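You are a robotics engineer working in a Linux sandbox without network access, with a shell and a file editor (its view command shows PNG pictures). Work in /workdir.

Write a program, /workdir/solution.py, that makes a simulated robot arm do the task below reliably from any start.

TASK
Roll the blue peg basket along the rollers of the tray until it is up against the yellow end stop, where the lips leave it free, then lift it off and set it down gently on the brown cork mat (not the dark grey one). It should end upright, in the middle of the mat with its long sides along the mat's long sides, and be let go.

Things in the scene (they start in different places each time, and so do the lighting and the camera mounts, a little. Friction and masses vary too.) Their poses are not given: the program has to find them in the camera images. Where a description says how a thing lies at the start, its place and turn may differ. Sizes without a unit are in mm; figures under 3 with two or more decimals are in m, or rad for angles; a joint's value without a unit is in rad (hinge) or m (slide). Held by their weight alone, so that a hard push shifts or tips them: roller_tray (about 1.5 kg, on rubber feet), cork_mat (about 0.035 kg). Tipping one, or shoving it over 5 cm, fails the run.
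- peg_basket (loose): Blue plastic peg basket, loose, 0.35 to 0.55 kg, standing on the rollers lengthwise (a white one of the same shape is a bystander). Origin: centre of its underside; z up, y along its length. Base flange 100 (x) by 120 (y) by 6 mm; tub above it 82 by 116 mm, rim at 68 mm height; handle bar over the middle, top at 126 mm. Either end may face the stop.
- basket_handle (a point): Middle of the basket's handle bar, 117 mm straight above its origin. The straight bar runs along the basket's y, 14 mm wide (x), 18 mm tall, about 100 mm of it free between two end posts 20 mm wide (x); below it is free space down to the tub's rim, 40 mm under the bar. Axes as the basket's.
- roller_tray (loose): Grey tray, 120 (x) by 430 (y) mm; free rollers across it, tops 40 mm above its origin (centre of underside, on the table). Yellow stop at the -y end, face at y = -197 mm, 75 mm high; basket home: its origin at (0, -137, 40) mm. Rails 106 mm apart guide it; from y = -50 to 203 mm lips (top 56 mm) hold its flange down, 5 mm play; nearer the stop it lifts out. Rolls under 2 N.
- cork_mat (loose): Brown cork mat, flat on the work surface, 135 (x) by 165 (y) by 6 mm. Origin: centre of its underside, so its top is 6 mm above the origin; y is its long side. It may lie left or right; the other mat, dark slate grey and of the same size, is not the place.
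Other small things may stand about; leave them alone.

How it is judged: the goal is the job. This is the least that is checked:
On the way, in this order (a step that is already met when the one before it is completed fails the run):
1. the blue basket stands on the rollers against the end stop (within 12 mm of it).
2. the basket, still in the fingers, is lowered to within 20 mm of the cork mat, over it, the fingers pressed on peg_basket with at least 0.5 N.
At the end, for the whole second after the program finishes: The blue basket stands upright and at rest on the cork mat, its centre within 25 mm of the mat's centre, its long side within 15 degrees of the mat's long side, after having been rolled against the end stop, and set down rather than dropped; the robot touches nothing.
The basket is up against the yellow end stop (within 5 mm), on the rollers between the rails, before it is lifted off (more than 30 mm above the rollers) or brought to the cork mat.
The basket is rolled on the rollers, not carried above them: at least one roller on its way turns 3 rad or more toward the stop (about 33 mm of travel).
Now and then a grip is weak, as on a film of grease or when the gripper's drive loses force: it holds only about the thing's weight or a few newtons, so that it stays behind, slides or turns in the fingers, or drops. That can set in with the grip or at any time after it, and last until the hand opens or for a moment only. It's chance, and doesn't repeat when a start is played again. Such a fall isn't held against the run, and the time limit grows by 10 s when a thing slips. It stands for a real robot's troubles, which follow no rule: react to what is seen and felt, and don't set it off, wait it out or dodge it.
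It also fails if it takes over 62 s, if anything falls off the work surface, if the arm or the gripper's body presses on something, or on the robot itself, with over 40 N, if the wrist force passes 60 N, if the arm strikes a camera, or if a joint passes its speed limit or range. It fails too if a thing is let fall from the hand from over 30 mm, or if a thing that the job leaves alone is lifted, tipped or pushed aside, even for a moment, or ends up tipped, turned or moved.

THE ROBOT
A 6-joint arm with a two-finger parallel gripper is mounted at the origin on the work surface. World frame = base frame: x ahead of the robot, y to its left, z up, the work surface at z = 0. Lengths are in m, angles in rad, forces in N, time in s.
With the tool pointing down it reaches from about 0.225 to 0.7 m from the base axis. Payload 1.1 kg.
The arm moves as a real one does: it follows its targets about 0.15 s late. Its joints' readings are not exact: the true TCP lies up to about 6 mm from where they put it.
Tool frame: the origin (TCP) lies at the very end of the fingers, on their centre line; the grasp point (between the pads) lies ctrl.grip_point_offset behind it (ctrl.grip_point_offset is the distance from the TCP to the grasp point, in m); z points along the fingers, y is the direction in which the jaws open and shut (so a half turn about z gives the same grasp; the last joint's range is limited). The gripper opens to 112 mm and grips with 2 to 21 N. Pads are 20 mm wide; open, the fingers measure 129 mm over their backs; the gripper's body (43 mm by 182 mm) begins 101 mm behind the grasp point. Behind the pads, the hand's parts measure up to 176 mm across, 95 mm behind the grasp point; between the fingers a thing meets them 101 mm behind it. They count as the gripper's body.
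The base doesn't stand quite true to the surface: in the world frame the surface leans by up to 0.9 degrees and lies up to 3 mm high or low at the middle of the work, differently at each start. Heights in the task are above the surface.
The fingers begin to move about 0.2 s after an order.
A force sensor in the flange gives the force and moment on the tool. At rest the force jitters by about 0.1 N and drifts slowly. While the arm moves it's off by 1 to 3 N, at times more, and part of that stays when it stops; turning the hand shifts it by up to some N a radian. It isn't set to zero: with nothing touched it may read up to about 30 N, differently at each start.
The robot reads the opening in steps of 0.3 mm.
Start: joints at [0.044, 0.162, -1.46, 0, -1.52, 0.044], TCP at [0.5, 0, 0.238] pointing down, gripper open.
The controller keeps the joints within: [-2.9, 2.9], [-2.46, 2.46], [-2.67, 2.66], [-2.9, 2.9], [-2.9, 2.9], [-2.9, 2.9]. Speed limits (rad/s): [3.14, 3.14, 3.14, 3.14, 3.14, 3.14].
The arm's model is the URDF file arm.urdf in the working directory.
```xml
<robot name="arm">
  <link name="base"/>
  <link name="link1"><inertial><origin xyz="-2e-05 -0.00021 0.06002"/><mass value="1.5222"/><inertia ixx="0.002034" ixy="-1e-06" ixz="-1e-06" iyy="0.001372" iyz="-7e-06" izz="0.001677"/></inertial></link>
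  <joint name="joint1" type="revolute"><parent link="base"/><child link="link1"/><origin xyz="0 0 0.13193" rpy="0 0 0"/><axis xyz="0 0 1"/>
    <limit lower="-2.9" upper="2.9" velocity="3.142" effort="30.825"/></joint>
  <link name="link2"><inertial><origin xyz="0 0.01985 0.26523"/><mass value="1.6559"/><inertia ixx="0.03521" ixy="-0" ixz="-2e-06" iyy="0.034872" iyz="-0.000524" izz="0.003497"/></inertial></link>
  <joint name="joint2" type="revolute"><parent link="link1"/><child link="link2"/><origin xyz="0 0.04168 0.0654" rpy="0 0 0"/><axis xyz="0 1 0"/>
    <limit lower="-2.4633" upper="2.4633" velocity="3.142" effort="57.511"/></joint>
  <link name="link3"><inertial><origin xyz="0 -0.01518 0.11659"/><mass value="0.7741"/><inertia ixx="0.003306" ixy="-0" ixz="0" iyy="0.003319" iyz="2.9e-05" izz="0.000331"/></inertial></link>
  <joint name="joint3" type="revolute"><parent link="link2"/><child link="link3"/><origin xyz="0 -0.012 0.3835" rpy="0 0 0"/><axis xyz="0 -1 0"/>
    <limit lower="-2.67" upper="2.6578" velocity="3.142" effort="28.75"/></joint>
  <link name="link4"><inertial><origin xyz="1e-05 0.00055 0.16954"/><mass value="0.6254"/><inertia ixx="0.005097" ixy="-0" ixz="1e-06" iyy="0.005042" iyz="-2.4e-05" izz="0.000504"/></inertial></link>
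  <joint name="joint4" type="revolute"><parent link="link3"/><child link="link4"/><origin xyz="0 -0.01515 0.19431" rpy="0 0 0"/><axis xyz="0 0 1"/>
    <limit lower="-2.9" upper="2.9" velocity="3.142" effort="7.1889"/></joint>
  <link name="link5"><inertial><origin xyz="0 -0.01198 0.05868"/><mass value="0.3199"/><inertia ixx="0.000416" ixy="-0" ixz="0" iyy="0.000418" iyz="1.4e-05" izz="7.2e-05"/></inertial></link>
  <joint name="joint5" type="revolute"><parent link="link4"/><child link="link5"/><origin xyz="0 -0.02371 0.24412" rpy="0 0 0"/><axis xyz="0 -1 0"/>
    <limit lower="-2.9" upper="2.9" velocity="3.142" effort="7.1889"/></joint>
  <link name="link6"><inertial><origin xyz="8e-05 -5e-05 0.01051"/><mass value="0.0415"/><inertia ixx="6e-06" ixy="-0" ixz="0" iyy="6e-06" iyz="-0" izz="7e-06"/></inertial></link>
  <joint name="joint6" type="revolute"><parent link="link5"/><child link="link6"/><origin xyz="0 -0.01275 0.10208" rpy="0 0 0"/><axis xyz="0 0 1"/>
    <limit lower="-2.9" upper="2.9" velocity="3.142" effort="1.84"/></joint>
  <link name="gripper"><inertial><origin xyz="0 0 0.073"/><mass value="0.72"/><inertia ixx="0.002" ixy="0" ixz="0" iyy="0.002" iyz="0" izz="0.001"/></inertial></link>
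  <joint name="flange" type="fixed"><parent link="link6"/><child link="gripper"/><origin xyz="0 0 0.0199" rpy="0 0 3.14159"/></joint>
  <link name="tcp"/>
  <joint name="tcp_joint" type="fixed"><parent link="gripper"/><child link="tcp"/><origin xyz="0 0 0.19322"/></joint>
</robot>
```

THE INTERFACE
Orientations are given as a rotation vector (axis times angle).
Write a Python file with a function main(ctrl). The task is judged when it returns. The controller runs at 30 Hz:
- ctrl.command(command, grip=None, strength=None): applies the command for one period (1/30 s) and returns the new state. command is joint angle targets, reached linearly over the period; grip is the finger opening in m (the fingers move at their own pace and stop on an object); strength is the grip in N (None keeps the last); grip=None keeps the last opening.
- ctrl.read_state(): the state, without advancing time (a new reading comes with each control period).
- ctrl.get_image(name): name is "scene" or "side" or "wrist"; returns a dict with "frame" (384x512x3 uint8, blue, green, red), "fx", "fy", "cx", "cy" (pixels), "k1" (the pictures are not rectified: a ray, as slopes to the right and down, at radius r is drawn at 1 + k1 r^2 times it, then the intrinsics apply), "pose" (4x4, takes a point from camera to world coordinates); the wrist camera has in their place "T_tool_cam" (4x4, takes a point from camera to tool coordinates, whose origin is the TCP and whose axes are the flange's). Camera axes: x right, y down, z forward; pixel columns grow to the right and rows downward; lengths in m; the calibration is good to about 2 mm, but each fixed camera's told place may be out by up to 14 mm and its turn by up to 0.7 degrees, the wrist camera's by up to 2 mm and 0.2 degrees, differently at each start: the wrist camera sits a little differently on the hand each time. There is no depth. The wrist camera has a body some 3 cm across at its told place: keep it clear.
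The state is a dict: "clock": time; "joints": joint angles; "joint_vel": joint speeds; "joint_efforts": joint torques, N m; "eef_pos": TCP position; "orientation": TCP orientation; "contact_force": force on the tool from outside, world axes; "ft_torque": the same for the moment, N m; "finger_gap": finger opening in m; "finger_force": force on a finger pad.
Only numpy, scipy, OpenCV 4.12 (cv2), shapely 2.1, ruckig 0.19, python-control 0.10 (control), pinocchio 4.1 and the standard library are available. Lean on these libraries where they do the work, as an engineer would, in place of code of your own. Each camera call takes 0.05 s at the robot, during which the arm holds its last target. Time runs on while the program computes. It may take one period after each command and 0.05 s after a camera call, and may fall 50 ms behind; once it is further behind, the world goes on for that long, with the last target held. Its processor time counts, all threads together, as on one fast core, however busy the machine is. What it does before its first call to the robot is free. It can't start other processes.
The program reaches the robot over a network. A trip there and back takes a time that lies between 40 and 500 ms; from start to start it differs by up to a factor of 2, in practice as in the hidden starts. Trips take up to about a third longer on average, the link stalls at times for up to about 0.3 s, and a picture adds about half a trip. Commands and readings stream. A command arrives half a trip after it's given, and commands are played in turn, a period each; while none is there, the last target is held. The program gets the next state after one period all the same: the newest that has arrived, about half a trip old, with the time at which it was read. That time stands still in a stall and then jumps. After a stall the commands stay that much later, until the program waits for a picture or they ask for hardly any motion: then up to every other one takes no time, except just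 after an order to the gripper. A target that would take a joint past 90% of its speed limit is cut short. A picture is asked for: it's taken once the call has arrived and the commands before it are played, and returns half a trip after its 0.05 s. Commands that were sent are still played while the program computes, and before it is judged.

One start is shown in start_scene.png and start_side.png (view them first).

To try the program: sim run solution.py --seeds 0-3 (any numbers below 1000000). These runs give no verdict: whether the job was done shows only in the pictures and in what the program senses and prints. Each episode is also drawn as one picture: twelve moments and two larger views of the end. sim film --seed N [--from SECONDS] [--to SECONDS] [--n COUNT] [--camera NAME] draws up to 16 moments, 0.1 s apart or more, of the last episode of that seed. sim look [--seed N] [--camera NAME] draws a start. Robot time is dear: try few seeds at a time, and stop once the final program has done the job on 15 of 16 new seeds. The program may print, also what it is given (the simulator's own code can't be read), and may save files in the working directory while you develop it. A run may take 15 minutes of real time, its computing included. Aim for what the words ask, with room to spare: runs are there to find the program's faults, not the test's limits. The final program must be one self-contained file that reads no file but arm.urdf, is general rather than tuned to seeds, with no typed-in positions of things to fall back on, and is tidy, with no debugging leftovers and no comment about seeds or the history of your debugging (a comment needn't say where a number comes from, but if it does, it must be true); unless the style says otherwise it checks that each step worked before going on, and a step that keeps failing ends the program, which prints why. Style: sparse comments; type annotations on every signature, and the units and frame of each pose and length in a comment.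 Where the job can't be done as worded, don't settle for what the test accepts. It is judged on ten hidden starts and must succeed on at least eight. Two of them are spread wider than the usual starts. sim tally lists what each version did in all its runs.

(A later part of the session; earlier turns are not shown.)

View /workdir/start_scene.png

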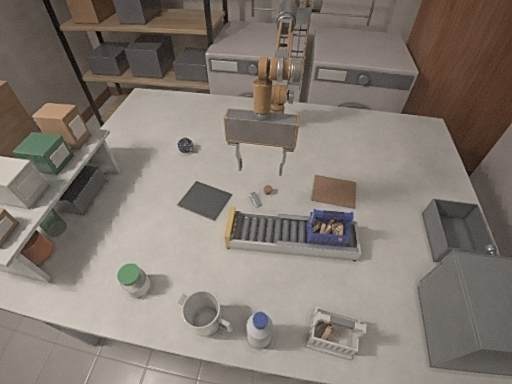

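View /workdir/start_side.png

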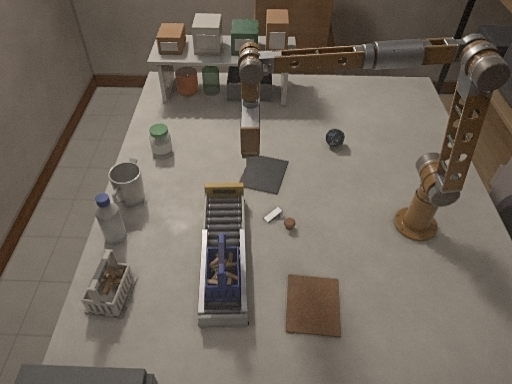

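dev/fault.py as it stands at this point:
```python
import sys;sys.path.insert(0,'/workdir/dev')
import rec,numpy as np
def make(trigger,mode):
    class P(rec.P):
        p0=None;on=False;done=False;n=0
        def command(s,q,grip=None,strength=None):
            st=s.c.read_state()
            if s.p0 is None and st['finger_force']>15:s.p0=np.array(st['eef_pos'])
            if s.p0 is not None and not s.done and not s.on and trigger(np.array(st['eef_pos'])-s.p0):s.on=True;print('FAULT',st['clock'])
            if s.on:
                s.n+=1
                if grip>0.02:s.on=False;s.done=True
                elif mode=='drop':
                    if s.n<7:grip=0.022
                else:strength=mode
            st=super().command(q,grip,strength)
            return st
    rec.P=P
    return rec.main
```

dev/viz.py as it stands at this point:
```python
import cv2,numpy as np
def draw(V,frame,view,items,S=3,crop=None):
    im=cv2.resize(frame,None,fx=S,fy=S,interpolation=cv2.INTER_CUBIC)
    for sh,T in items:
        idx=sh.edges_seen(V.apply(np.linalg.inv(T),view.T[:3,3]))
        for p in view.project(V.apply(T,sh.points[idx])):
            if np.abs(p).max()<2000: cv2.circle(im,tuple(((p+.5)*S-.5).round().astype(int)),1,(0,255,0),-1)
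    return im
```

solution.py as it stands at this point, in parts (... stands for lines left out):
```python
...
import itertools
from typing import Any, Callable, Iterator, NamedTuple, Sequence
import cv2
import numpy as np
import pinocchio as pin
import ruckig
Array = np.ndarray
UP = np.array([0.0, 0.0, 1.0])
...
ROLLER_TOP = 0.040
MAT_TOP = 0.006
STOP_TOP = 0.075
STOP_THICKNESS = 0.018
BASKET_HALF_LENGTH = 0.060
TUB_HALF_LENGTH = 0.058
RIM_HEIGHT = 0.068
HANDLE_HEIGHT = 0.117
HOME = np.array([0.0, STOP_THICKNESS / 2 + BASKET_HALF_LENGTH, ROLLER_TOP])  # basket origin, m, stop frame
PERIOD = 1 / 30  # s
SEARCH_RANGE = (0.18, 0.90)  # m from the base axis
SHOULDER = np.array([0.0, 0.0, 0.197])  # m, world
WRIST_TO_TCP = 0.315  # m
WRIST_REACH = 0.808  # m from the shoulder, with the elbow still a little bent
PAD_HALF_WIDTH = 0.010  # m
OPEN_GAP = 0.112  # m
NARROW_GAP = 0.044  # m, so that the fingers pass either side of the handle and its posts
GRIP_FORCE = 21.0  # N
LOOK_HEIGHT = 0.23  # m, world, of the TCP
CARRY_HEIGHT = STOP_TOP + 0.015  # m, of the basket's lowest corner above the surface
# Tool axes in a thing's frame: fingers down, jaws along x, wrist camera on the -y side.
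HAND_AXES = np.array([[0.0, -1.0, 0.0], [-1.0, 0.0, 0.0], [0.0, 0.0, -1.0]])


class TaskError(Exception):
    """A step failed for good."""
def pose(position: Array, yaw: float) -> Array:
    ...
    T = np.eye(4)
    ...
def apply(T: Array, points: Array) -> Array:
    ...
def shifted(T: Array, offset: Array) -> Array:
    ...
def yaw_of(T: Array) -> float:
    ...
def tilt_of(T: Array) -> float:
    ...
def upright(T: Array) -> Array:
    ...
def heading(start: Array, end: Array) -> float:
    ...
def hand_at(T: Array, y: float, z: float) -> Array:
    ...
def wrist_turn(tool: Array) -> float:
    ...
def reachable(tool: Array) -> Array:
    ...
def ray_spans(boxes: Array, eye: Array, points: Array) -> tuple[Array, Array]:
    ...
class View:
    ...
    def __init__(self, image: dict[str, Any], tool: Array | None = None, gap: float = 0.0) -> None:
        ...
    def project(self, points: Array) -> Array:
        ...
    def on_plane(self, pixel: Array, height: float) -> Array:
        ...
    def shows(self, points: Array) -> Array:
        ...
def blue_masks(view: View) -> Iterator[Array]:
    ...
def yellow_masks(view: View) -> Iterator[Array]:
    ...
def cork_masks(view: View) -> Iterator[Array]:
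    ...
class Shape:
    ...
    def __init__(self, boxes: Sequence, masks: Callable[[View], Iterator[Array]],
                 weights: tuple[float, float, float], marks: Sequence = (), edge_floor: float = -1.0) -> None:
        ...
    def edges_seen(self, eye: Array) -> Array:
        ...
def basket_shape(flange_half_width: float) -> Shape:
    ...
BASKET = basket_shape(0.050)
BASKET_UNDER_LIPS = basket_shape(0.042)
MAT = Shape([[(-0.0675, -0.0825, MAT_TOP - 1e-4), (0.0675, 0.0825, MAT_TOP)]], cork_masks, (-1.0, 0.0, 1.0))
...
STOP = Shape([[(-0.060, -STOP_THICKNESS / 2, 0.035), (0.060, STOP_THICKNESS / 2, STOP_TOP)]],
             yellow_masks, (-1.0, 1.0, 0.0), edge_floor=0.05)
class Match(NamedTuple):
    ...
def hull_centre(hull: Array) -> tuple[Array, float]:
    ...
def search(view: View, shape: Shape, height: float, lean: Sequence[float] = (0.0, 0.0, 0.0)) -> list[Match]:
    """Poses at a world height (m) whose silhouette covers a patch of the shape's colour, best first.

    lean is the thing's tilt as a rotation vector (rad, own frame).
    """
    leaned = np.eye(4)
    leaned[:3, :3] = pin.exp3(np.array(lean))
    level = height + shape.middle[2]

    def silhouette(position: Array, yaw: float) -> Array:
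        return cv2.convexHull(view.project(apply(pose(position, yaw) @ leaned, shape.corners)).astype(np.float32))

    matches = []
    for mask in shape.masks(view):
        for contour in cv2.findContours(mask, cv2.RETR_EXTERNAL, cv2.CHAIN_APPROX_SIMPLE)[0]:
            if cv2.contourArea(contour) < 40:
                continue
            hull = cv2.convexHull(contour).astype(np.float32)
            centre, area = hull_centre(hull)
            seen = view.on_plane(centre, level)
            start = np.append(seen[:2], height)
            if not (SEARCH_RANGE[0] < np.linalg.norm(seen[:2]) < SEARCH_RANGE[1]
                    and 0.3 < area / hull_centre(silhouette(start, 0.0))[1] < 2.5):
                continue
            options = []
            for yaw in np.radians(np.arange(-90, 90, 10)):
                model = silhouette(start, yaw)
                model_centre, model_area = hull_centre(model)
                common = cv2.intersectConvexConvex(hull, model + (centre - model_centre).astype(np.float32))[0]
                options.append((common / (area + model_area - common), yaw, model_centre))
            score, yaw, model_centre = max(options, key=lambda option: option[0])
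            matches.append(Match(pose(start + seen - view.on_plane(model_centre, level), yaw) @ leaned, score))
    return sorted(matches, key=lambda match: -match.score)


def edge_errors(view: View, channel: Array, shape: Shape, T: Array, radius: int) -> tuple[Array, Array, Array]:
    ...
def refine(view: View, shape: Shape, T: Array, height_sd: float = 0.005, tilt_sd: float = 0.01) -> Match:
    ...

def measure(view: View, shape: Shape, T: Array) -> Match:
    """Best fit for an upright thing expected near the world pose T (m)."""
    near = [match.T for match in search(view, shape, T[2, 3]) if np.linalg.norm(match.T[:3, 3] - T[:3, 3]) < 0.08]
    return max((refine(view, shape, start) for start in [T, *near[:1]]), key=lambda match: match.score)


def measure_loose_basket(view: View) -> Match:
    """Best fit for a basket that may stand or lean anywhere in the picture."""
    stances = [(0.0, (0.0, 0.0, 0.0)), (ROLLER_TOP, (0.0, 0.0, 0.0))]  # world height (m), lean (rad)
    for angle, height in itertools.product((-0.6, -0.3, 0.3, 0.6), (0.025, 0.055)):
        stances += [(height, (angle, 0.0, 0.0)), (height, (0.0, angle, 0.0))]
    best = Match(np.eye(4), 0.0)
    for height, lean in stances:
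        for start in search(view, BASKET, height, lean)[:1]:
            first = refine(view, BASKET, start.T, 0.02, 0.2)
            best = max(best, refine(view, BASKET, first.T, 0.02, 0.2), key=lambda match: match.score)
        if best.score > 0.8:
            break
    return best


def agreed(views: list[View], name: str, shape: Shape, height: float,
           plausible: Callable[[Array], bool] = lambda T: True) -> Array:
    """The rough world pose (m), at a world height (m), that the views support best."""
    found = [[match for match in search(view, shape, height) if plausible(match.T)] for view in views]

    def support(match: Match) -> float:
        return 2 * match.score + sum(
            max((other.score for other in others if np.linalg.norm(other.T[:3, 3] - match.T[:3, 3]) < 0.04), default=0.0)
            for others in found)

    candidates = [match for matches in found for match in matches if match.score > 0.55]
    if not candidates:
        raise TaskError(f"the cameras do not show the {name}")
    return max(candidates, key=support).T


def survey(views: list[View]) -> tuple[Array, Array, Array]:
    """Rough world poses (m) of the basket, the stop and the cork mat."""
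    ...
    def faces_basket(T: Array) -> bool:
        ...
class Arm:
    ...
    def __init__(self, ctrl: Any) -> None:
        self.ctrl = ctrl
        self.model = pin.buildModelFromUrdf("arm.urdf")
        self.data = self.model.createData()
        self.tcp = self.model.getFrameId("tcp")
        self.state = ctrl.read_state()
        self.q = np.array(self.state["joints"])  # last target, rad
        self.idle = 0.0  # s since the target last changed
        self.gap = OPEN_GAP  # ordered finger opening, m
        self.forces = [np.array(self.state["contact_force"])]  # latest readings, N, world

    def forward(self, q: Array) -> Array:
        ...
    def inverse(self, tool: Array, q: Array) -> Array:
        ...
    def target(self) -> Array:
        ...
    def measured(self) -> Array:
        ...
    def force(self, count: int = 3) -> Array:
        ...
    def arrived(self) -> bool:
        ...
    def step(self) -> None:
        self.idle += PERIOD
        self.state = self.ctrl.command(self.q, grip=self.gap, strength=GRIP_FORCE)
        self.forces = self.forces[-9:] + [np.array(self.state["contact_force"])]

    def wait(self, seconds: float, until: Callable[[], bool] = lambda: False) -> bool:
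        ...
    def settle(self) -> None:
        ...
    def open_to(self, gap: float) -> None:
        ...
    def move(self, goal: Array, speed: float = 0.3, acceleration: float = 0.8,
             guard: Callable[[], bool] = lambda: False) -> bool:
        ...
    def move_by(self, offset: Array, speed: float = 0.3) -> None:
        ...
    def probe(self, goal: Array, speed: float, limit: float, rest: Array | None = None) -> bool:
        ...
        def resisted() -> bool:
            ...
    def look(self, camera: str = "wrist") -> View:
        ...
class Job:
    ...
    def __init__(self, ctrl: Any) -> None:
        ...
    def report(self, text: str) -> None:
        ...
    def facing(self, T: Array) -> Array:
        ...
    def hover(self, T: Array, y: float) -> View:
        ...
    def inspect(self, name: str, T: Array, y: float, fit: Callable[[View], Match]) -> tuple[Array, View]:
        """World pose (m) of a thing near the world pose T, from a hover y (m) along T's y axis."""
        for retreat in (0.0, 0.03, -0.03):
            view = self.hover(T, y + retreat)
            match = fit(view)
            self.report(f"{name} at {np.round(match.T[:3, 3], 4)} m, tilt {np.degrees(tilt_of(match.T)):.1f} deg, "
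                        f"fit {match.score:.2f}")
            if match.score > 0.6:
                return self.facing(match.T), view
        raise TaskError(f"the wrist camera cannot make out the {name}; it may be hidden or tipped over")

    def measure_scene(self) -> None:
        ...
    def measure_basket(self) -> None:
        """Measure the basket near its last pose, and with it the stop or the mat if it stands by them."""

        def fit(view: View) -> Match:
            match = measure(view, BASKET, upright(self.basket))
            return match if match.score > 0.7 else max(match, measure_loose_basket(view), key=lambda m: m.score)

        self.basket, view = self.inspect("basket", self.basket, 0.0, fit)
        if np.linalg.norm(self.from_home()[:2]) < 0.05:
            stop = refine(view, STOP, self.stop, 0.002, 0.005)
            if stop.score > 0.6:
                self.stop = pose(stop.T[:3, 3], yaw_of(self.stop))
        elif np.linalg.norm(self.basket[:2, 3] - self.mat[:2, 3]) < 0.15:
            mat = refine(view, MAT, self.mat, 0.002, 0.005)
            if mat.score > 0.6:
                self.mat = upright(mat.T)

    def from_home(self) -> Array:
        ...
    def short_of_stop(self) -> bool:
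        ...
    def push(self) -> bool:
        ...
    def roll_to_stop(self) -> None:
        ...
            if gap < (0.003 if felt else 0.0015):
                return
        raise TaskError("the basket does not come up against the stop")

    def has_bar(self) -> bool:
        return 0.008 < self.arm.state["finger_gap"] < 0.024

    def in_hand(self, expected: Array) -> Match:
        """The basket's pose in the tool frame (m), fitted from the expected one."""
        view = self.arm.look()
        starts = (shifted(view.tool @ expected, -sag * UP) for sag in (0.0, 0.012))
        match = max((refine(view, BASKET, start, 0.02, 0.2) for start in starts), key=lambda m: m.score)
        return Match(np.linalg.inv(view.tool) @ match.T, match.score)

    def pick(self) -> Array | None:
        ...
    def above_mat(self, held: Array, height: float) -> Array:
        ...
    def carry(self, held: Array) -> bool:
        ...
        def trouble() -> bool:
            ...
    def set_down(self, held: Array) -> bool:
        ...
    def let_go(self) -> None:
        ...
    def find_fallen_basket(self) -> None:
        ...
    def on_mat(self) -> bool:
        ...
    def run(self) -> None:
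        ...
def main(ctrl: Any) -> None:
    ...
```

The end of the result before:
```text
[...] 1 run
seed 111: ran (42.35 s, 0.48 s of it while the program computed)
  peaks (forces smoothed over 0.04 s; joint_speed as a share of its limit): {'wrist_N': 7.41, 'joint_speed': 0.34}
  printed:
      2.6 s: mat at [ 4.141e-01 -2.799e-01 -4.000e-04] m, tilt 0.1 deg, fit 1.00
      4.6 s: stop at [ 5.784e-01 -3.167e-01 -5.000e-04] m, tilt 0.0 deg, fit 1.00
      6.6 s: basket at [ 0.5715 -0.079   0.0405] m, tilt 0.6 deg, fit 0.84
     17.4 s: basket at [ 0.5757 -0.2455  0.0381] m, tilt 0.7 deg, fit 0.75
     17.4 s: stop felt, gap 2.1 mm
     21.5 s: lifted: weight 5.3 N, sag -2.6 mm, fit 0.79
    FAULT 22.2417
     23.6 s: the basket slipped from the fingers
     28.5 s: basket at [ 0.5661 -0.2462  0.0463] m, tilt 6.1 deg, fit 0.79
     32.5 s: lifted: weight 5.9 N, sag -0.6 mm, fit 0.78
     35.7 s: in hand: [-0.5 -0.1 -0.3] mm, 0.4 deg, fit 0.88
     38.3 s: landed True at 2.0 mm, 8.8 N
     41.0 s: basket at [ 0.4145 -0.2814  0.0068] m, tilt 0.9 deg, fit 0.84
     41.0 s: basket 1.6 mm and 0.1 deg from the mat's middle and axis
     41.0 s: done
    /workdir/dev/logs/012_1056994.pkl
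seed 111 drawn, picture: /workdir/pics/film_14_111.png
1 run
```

```bash
cd /workdir; echo "import sys;sys.path.insert(0,'/workdir/dev');import fault,numpy as np
main=fault.make(lambda d:np.hypot(*d[:2])>.001 and d[2]>.045,'drop')" > dev/f_edge2.py
echo "import sys;sys.path.insert(0,'/workdir/dev');import fault,numpy as np
main=fault.make(lambda d:d[2]>.02,2.0)" > dev/f_weak.py
sim run dev/f_edge2.py --seeds 112 & sim run dev/f_weak.py --seeds 113 & wait; sim film --seed 102 --from 23.5 --to 34 --n 8 --camera side
```

```text
seed 113: ran (37.99 s, 1.6 s of it while the program computed)
  peaks (forces smoothed over 0.04 s; joint_speed as a share of its limit): {'wrist_N': 5.27, 'joint_speed': 0.64}
  printed:
      3.0 s: mat at [ 0.4666  0.1897 -0.0019] m, tilt 0.0 deg, fit 1.00
      6.4 s: stop at [ 0.7028 -0.2802 -0.0019] m, tilt 0.0 deg, fit 1.00
      8.5 s: basket at [0.6962 0.0548 0.0394] m, tilt 0.2 deg, fit 0.83
     20.9 s: basket at [ 0.7007 -0.2104  0.036 ] m, tilt 0.8 deg, fit 0.83
     20.9 s: stop felt, gap 0.9 mm
     24.9 s: lifted: weight 4.0 N, sag -1.7 mm, fit 0.87
    FAULT 25.45
     27.3 s: the basket slipped from the fingers
     32.3 s: basket at [ 0.5162 -0.2326 -0.041 ] m, tilt 34.5 deg, fit 0.57
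     33.9 s: basket at [ 0.5194 -0.2454 -0.0439] m, tilt 37.7 deg, fit 0.52
     36.2 s: basket at [ 0.4932 -0.24   -0.0222] m, tilt 13.8 deg, fit 0.49
    Gave up: the wrist camera cannot make out the basket; it may be hidden or tipped over
    /workdir/dev/logs/013_1073419.pkl
seed 113 drawn, picture: /workdir/pics/film_15_113.png
1 run
seed 112: ran (43.37 s, 0.18 s of it while the program computed)
  peaks (forces smoothed over 0.04 s; joint_speed as a share of its limit): {'wrist_N': 13.65, 'joint_speed': 0.63}
  printed:
      2.6 s: mat at [ 0.4567  0.1624 -0.0084] m, tilt 0.1 deg, fit 1.00
      4.8 s: stop at [ 0.6191 -0.1241 -0.0041] m, tilt 0.1 deg, fit 1.00
      7.0 s: basket at [0.6528 0.1531 0.0353] m, tilt 0.7 deg, fit 0.82
     18.6 s: basket at [ 0.627  -0.0562  0.0364] m, tilt 0.4 deg, fit 0.77
     18.6 s: stop felt, gap 0.1 mm
     22.6 s: lifted: weight 6.6 N, sag -0.3 mm, fit 0.82
    FAULT 23.5583
     24.8 s: the basket slipped from the fingers
     29.0 s: basket at [ 0.5847 -0.0541  0.058 ] m, tilt 12.9 deg, fit 0.88
     32.8 s: lifted: weight 5.5 N, sag -1.1 mm, fit 0.83
     36.9 s: in hand: [-0.1 -0.3 -0.1] mm, 0.1 deg, fit 0.84
     39.1 s: landed True at 1.9 mm, 12.2 N
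     42.0 s: basket at [ 4.568e-01  1.621e-01 -2.000e-04] m, tilt 0.7 deg, fit 0.79
     42.0 s: basket 0.8 mm and 0.4 deg from the mat's middle and axis
     42.0 s: done
    /workdir/dev/logs/014_1067692.pkl
seed 112 drawn, picture: /workdir/pics/film_16_112.png
1 run
picture: /workdir/pics/part_1_102.png
```

```bash
cd /workdir; sim film --seed 113 --from 25.4 --to 28 --n 12 --camera side; python3 dev/plot.py 13 24 37
```

View /workdir/pics/film_15_113.png

View /workdir/dev/a.png

View /workdir/dev/b.png

```text
picture: /workdir/pics/part_2_113.png
```

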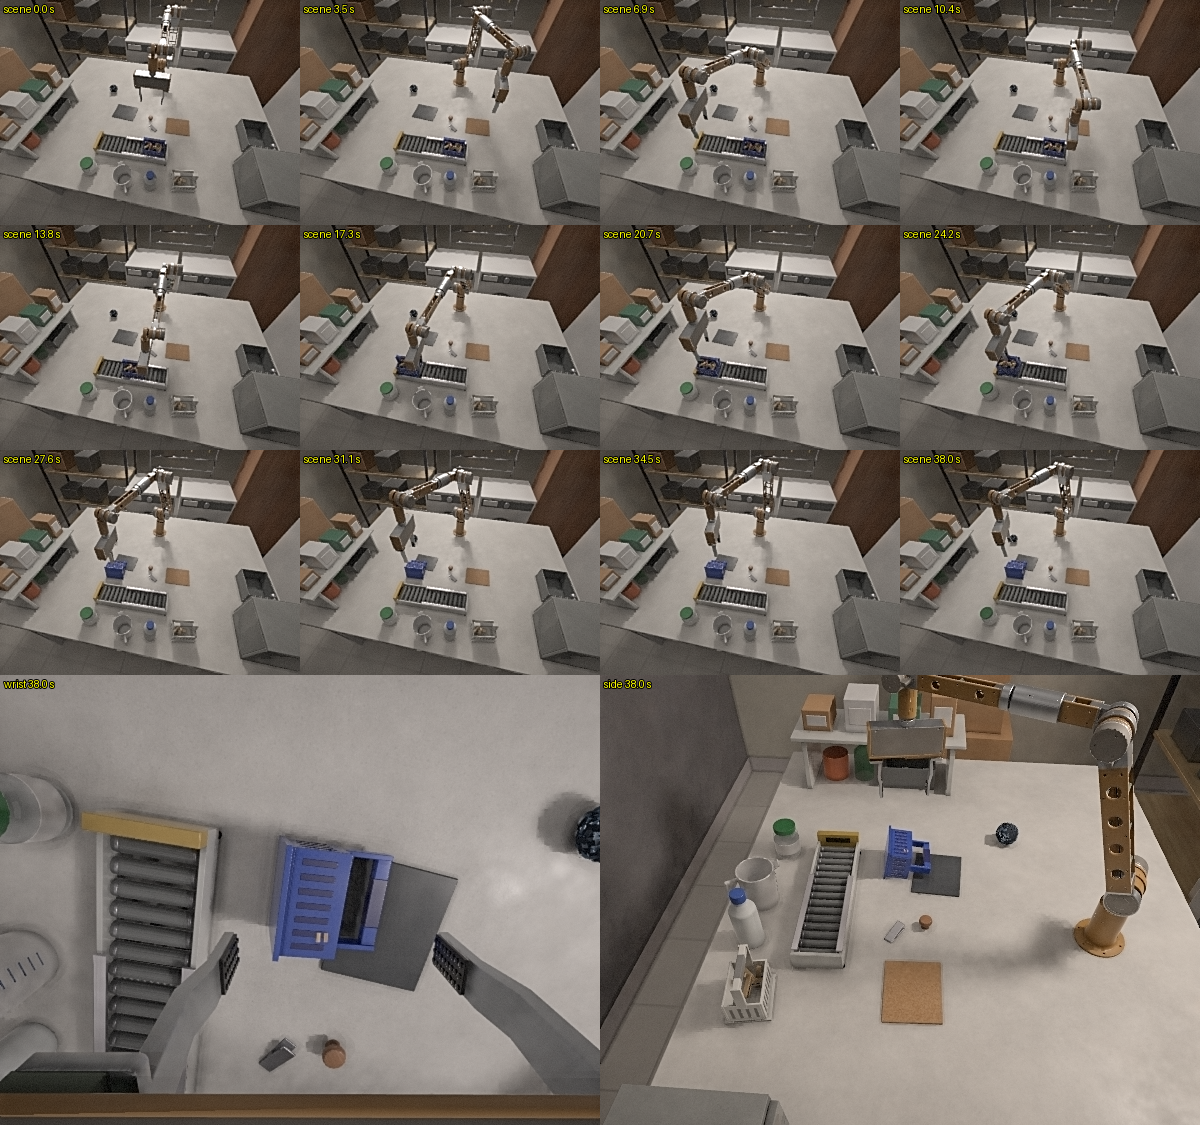

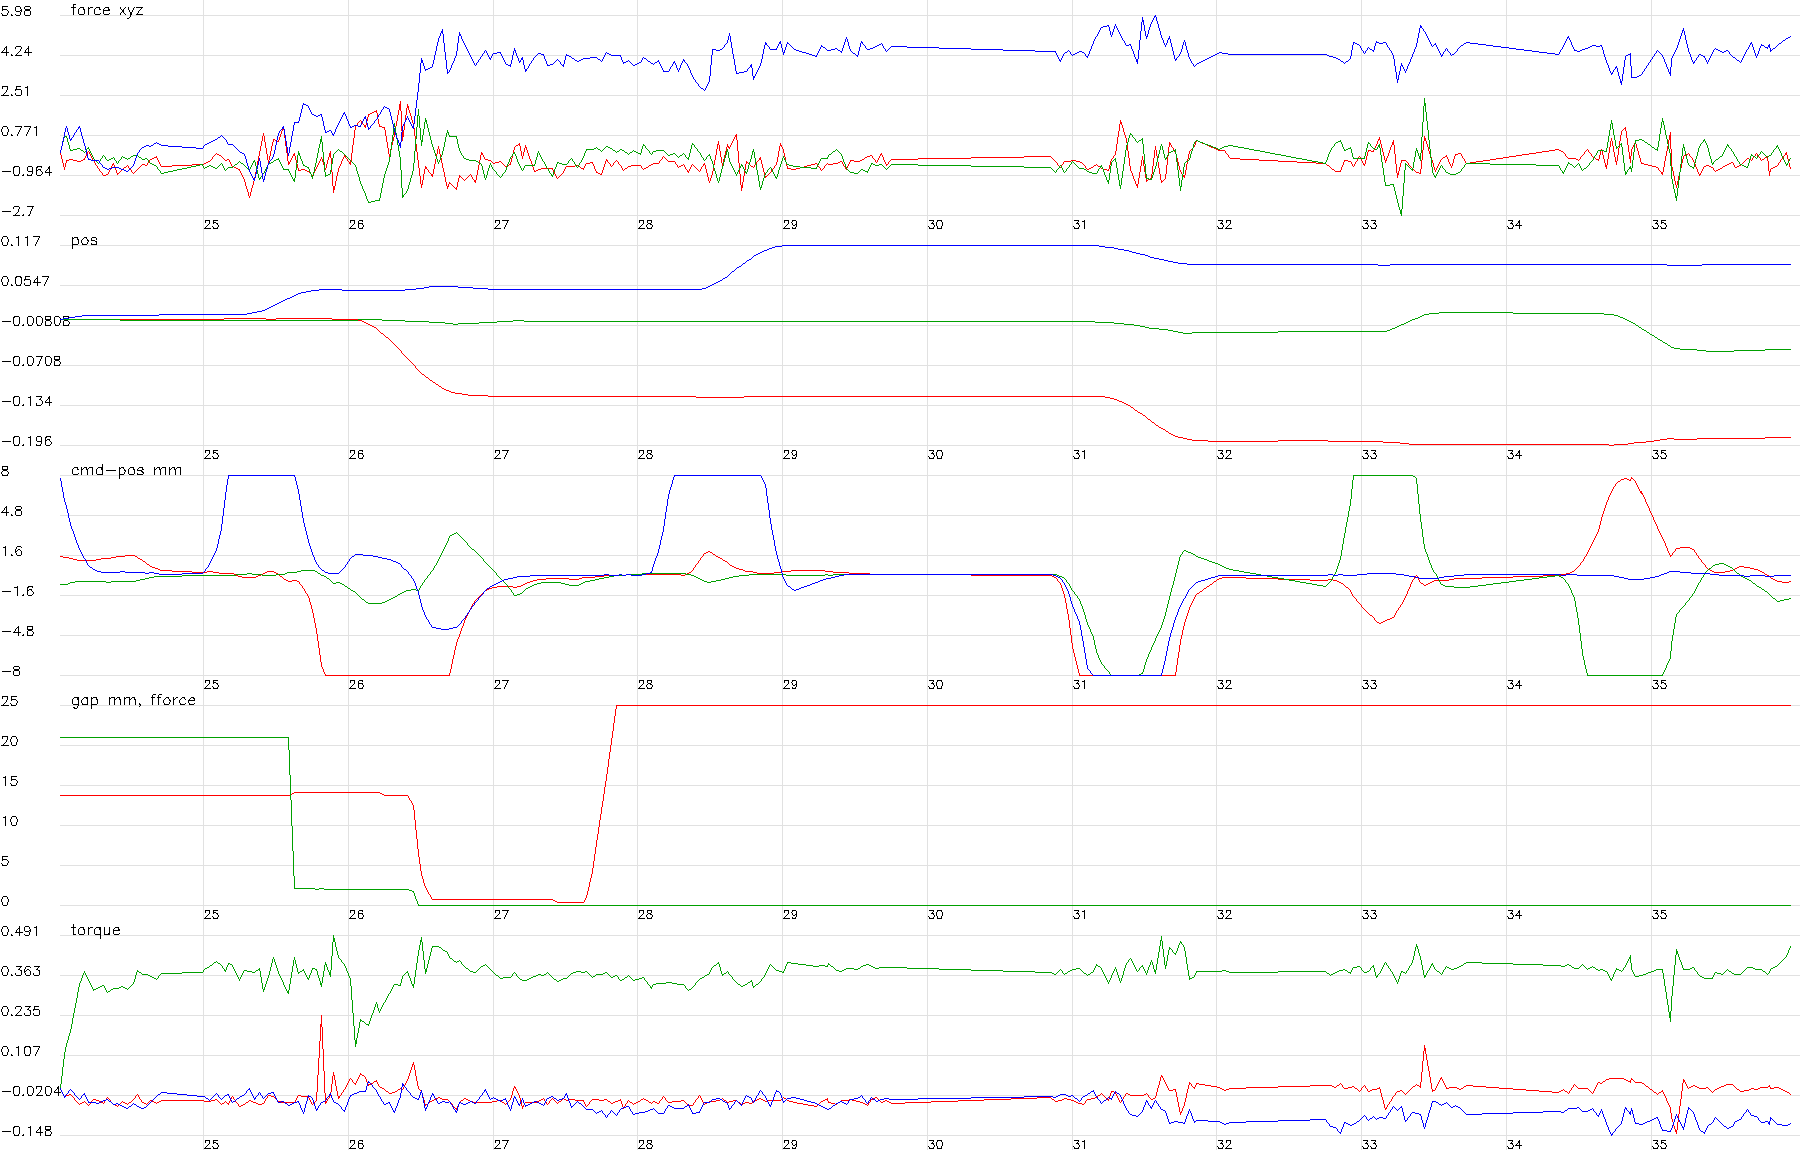

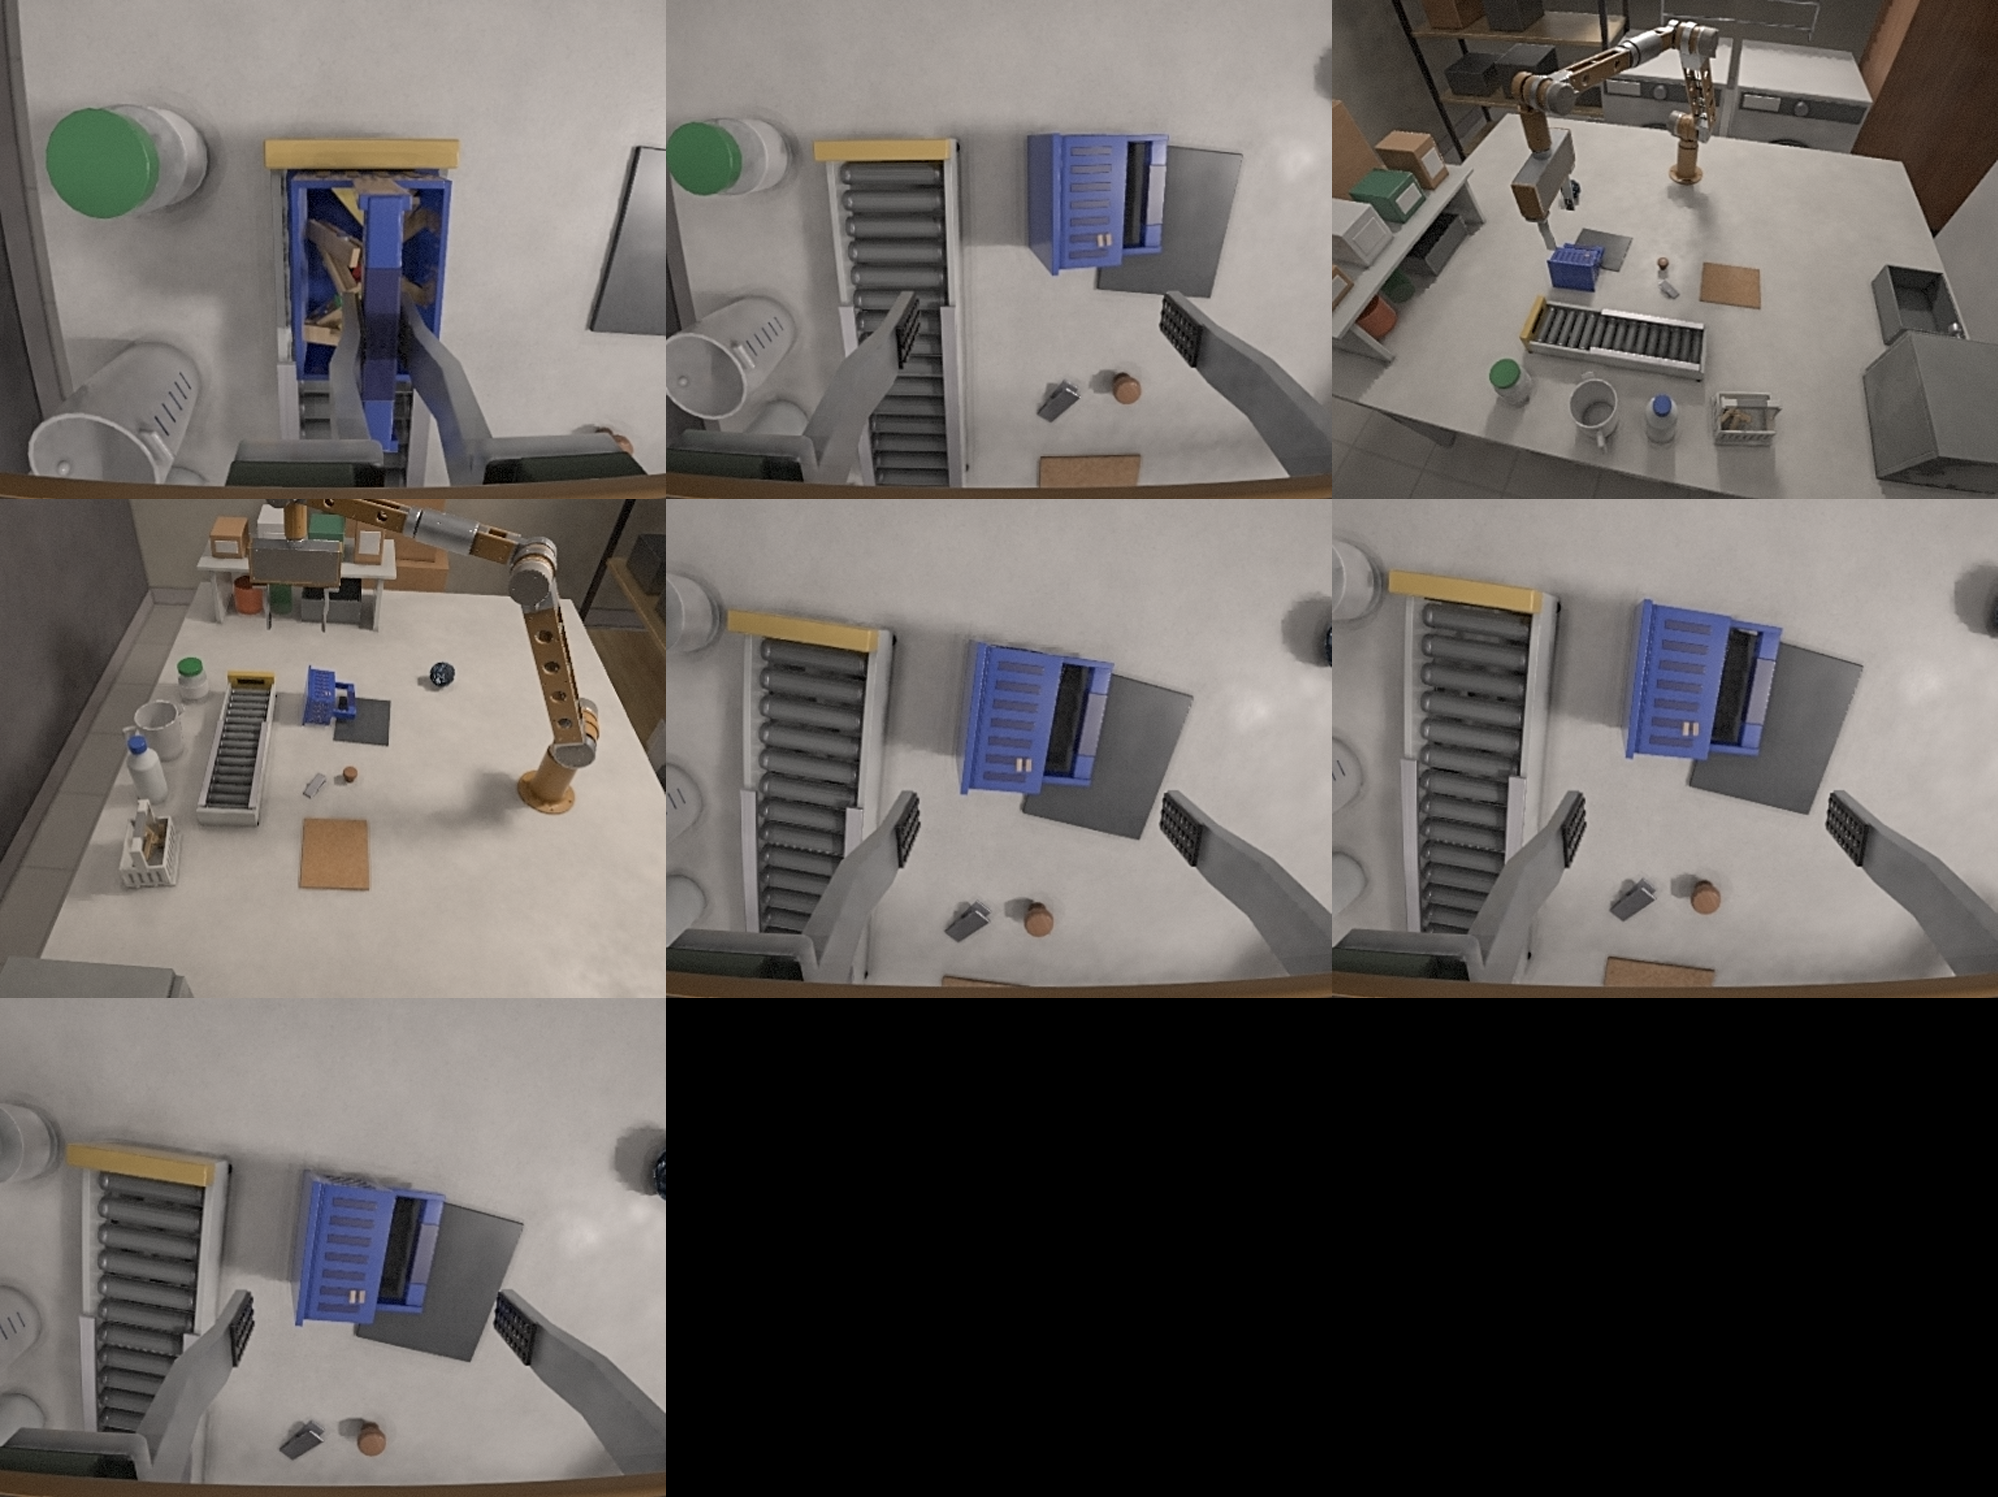

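```bash
cd /workdir; python3 - <<'E'
s=open('solution.py').read()
def rep(a,b):
    global s
    assert s.count(a)==1,(s.count(a),a)
    s=s.replace(a,b)
rep("GRIP_FORCE = 21.0  # N\n","GRIP_FORCE = 21.0  # N\nSWING_FORCE = 7.0  # N, bears the basket but lets its bar turn between the pads\n")
rep("    level = height + shape.middle[2]\n","    level = height + apply(leaned, shape.middle)[2]\n")
a=s.index("def measure_loose_basket");b=s.index("def agreed")
s=s[:a]+'''def measure_loose_basket(view: View) -> Match:
    """Best fit for a basket that may stand, lean or lie on a long side anywhere in the picture."""
    stances = [(0.0, (0.0, 0.0, 0.0)), (ROLLER_TOP, (0.0, 0.0, 0.0)),
               (0.05, (0.0, -1.7, 0.0)), (0.05, (0.0, 1.7, 0.0))]  # world height (m), lean (rad)
    for angle, height in itertools.product((-0.3, 0.3, -0.6, 0.6), (0.025, 0.055)):
        stances += [(height, (0.0, angle, 0.0)), (height, (angle, 0.0, 0.0))]
    best = Match(np.eye(4), 0.0)
    for height, lean in stances:
        for start in search(view, BASKET, height, lean)[:1]:
            match = refine(view, BASKET, refine(view, BASKET, start.T, 0.02, 0.2).T, 0.02, 0.2)
            if match.score > best.score and -0.02 < underside(match.T) < STOP_TOP:
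                best = match
        if best.score > 0.8:
            break
    return best


def underside(basket: Array) -> float:
    """World height (m) of the lowest corner of the basket at a world pose."""
    return float(apply(basket, BASKET.corners)[:, 2].min())


def handle_of(basket: Array) -> Array:
    """Middle of the handle bar (m) in the parent frame of the basket's pose."""
    return apply(basket, HANDLE_HEIGHT * UP)


'''+s[b:]
rep("        self.forces = [np","        self.strength = GRIP_FORCE  # ordered grip, N\n        self.forces = [np")
rep("strength=GRIP_FORCE)","strength=self.strength)")
rep("""        self.basket, view = self.inspect("basket", self.basket, 0.0, fit)""","""        middle = pose(apply(self.basket, BASKET.middle), yaw_of(self.basket))
        self.basket, view = self.inspect("basket", middle, 0.0, fit)""")
a=s.index("    def pick(");b=s.index("def main(")
s=s[:a]+'''    def grip(self, basket: Array, gap: float, clearance: float, strength: float) -> bool:
        """Come down on the handle of the basket (world pose) from clearance (m), open by gap (m), and grip (N)."""
        arm = self.arm
        arm.gap, arm.strength = gap, strength
        arm.move(hand_at(basket, 0.0, self.grasp_height + clearance))
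        arm.open_to(gap)
        if arm.probe(hand_at(basket, 0.0, self.grasp_height), 0.08, 8.0):
            return False
        arm.gap = 0.0
        return arm.wait(1.5, self.gripping)

    def swing_upright(self, hanging: Array) -> bool:
        """Lift a toppled basket lightly by its bar, so that it swings into the world pose hanging (m)."""
        arm = self.arm
        if not self.grip(hanging, 0.032, 0.09, SWING_FORCE):
            return False
        blocked = arm.probe(shifted(arm.target(), (self.mat[2, 3] + 0.015 - hanging[2, 3]) * UP), 0.06, 15.0)
        arm.strength = GRIP_FORCE
        return not blocked and arm.wait(1.0, lambda: self.gripping() and arm.state["finger_gap"] < 0.016)

    def lift(self, held: Array, height: float, speed: float, sag_limit: float) -> Array | None:
        """Lift by height (m) at speed (m/s). The basket's new pose in the tool frame (m).

        None if it jams, or sinks in the fingers by over sag_limit (m) from its pose held.
        """
        arm = self.arm
        rest = arm.force(5)
        if not arm.move(shifted(arm.target(), height * UP), speed, 0.8,
                        lambda: not self.gripping() or (rest - arm.force())[2] > 14.0):
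            self.report("the basket jams" if self.gripping() else "the grip has gone weak")
            return None
        now = self.in_hand(held)
        if not self.gripping() or now.score < 0.55 or (handle_of(now.T) - handle_of(held))[2] > sag_limit:
            self.report("the basket does not come along")
            return None
        return now.T

    def pick(self) -> Array | None:
        """Take the basket up to carrying height. Its pose in the tool frame (m), or None if that failed."""
        arm = self.arm
        toppled = tilt_of(self.basket) > 1.2
        basket = self.basket
        if toppled or tilt_of(basket) < 0.06:
            basket = pose(handle_of(basket) - HANDLE_HEIGHT * UP, yaw_of(basket))
        if not (self.swing_upright(basket) if toppled else self.grip(basket, NARROW_GAP, 0.04, GRIP_FORCE)):
            self.report("no firm grip on the handle")
            return None
        held = np.linalg.inv(hand_at(np.eye(4), 0.0, self.grasp_height))
        held = self.lift(held, 0.012, 0.04, 0.015 if toppled else 0.005)
        if held is None:
            return None
        near = np.linalg.norm(basket[:2, 3] - self.mat[:2, 3]) < 0.03
        level = max(self.stop[2, 3], self.mat[2, 3]) + (0.03 if near else CARRY_HEIGHT)
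        return self.lift(held, max(level - underside(arm.target() @ held), 0.0), 0.15, 0.003)

    def above_mat(self, held: Array, height: float) -> Array:
        """World tool pose that has the basket (pose held, tool frame) height (m) above the mat's middle."""
        return shifted(self.facing(self.mat), (MAT_TOP + height) * UP) @ np.linalg.inv(held)

    def carry(self, held: Array) -> bool:
        """Bring the basket (pose held, m, tool frame) just above the mat. False if it was lost."""
        arm = self.arm
        basket = arm.target() @ held
        route = [self.above_mat(held, underside(basket) - self.mat[2, 3] - MAT_TOP)]
        # Cross the tray's edge squarely: a basket that falls astride it would tip over.
        here, there = (apply(np.linalg.inv(self.stop), T[:3, 3]) for T in (basket, self.mat))
        if abs(here[0]) < 0.06 and abs(there[0]) > 0.11 and there[1] - here[1] > 0.1:
            aside = np.clip(there[0], -0.125, 0.125) - here[0]
            route.insert(0, shifted(arm.target(), aside * self.stop[:3, 0]))
        hanging = arm.force(5)

        def trouble() -> bool:
            return not self.has_bar() or np.linalg.norm(arm.force() - hanging) > 12.0

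        for goal in route:
            for extra in (0.0, 0.03):
                if extra:
                    self.report("the basket touched something; carrying it higher")
                    arm.move(shifted(arm.measured(), extra * UP), 0.1)
                if arm.move(shifted(goal, extra * UP), guard=trouble):
                    break
                if not self.has_bar():
                    return False
            else:
                raise TaskError("the way to the mat is blocked")
        arm.probe(self.above_mat(held, 0.018), 0.12, 6.0, hanging)
        return self.has_bar()

    def set_down(self, held: Array) -> bool:
        """Lower the basket (pose held, m, tool frame) until the mat bears it. False if it was lost."""
        arm = self.arm
        now = self.in_hand(held)
        change = np.linalg.inv(held) @ now.T
        if self.has_bar() and now.score > 0.55 and (tilt_of(change) > 0.04 or np.linalg.norm(change[:3, 3]) > 0.005):
            self.report("the basket has shifted in the fingers; levelling it")
            held = now.T
            arm.move(self.above_mat(held, 0.015), 0.1)
            arm.settle()
        hanging = arm.force(5)
        for _ in range(3):
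            if not self.has_bar():
                return False
            touched = arm.probe(self.above_mat(held, -0.015), 0.012, 2.5, hanging)
            arm.settle()
            if not touched or (arm.force(5) - hanging)[2] > 2.0:
                break
        return self.has_bar()

    def put_back(self) -> None:
        """Lower a basket that is still in the fingers onto whatever it was lifted from."""
        arm = self.arm
        rest = arm.force(3)
        floor = max(underside(self.basket), self.mat[2, 3]) + self.grasp_height
        for margin, speed in ((0.015, 0.1), (-0.005, 0.02)):
            depth = arm.target()[2, 3] - floor - margin
            if depth > 0.0 and self.has_bar() and arm.probe(shifted(arm.target(), -depth * UP), speed, 6.0, rest):
                return

    def let_go(self) -> None:
        arm = self.arm
        arm.open_to(NARROW_GAP)
        arm.move_by(-0.04 * arm.target()[:3, 2], 0.15)

    def find_basket(self) -> None:
        """Find the basket anew, wherever it has fallen."""
        arm = self.arm
        arm.gap = OPEN_GAP
        arm.move_by(max(LOOK_HEIGHT + 0.03 - arm.target()[2, 3], 0.0) * UP)
        wrist = arm.look()
        match = measure_loose_basket(wrist)
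        if match.score > 0.6:
            self.basket = match.T
        else:
            self.basket = agreed([wrist, arm.look("scene"), arm.look("side")], "basket", BASKET, 0.0)

    def on_mat(self) -> bool:
        offset = np.linalg.inv(self.mat) @ self.basket
        miss, turn = np.linalg.norm(offset[:2, 3]), np.arcsin(abs(np.sin(yaw_of(offset))))
        self.report(f"basket {1000 * miss:.1f} mm from the mat's middle, turned {np.degrees(turn):.1f} deg, "
                    f"tilted {np.degrees(tilt_of(offset)):.1f} deg")
        return miss < 0.012 and turn < 0.12 and tilt_of(offset) < 0.06

    def run(self) -> None:
        self.measure_scene()
        self.roll_to_stop()
        for _ in range(5):
            if self.short_of_stop():
                self.roll_to_stop()
            held = self.pick()
            placed = held is not None and self.carry(held) and self.set_down(held)
            if held is None:
                self.put_back()
            elif not placed:
                self.report("the basket slipped from the fingers")
            self.let_go()
            if placed:
                self.basket = shifted(self.mat, MAT_TOP * UP)
            else:
                self.find_basket()
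            self.measure_basket()
            if placed and self.on_mat():
                self.report("done")
                return
        raise TaskError("the basket could not be set down on the mat in five tries")


'''+s[b:]
rep('''    def in_hand(''','''    def gripping(self) -> bool:
        return self.has_bar() and self.arm.state["finger_force"] > 0.5 * self.arm.strength

    def in_hand(''')
rep('0.008 < self.arm.state["finger_gap"] < 0.024','0.008 < self.arm.state["finger_gap"] < 0.026')
rep('''            self.report(f"{name} at {np.round(match.T[:3, 3], 4)} m, tilt {np.degrees(tilt_of(match.T)):.1f} deg, "
                        f"fit {match.score:.2f}")
            if match.score > 0.6:
''','''            if match.score > 0.6:
                self.report(f"{name} at {np.round(1000 * match.T[:3, 3])} mm, "
                            f"tilted {np.degrees(tilt_of(match.T)):.0f} deg")
''')
rep("; it may be hidden or tipped over","")
open('solution.py','w').write(s)
E
cat > dev/t7.py <<'E'
import sys,pickle,glob,time;sys.path.insert(0,'.');sys.path.insert(0,'dev')
import solution as V,numpy as np,cv2,pinocchio as pin
from viz import draw
np.set_printoptions(precision=4,suppress=True,linewidth=200)
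out=[]
for L in (13,14,12,11):
  ims,log=pickle.load(open(glob.glob(f'dev/logs/{L:03d}_*')[0],'rb'))
  for n,i,s in ims[7:]:
    if n!='wrist' or s['finger_gap']<.1:continue
    T=np.eye(4);T[:3,:3]=pin.exp3(np.array(s['orientation']));T[:3,3]=s['eef_pos'];v=V.View(i,T,s['finger_gap'])
    t=time.process_time();m=V.measure_loose_basket(v);print(L,m.T[:3,3],V.handle_of(m.T),np.degrees(V.tilt_of(m.T)).round(1),round(m.score,2),round(time.process_time()-t,2),round(V.measure(v,V.BASKET,V.upright(m.T)).score,2))
    out.append(draw(V,i['frame'],v,[(V.BASKET,m.T)],2)[100:600,300:800])
cv2.imwrite('dev/a.png',np.vstack([np.hstack(out[:4]),np.hstack(out[4:8])]))
E
python3 dev/t7.py
```

View /workdir/dev/a.png

```text
13 [ 0.5585 -0.2358  0.0479] [ 0.4426 -0.2406  0.0324] 97.6 0.91 0.07 0.29
13 [ 0.5558 -0.2348  0.0396] [ 0.439  -0.2405  0.0352] 92.2 0.65 0.46 0.37
13 [ 0.5067 -0.2219  0.0088] [ 0.4955 -0.2569  0.1198] 18.3 0.43 0.46 0.36
13 [ 0.4289 -0.237   0.0572] [ 0.5447 -0.2319  0.0418] 97.6 0.47 0.47 0.18
14 [ 0.5849 -0.0545  0.0594] [ 0.5869 -0.0286  0.1735] 12.8 0.86 0.05 0.53
14 [ 0.5848 -0.0541  0.058 ] [ 0.587 -0.028  0.172] 12.9 0.88 0.05 0.51
14 [ 0.4569  0.1618 -0.0005] [0.456  0.1636 0.1165] 1.0 0.79 0.45 0.79
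12 [ 0.5664 -0.245   0.0441] [ 0.5791 -0.2454  0.1604] 6.3 0.86 0.02 0.67
12 [ 0.5661 -0.2461  0.0463] [ 0.5784 -0.2454  0.1626] 6.1 0.79 0.45 0.54
12 [ 0.4142 -0.2817  0.0066] [ 0.4156 -0.2796  0.1235] 1.2 0.83 0.02 0.83
11 [ 0.4747 -0.1055 -0.0041] [ 0.474  -0.0986  0.1127] 3.4 0.9 0.02 0.79
11 [ 0.4732 -0.1058 -0.0035] [ 0.4741 -0.0985  0.1132] 3.6 0.84 0.02 0.73
11 [0.4083 0.1705 0.0012] [0.4083 0.1705 0.1182] 0.0 0.85 0.02 0.85
```

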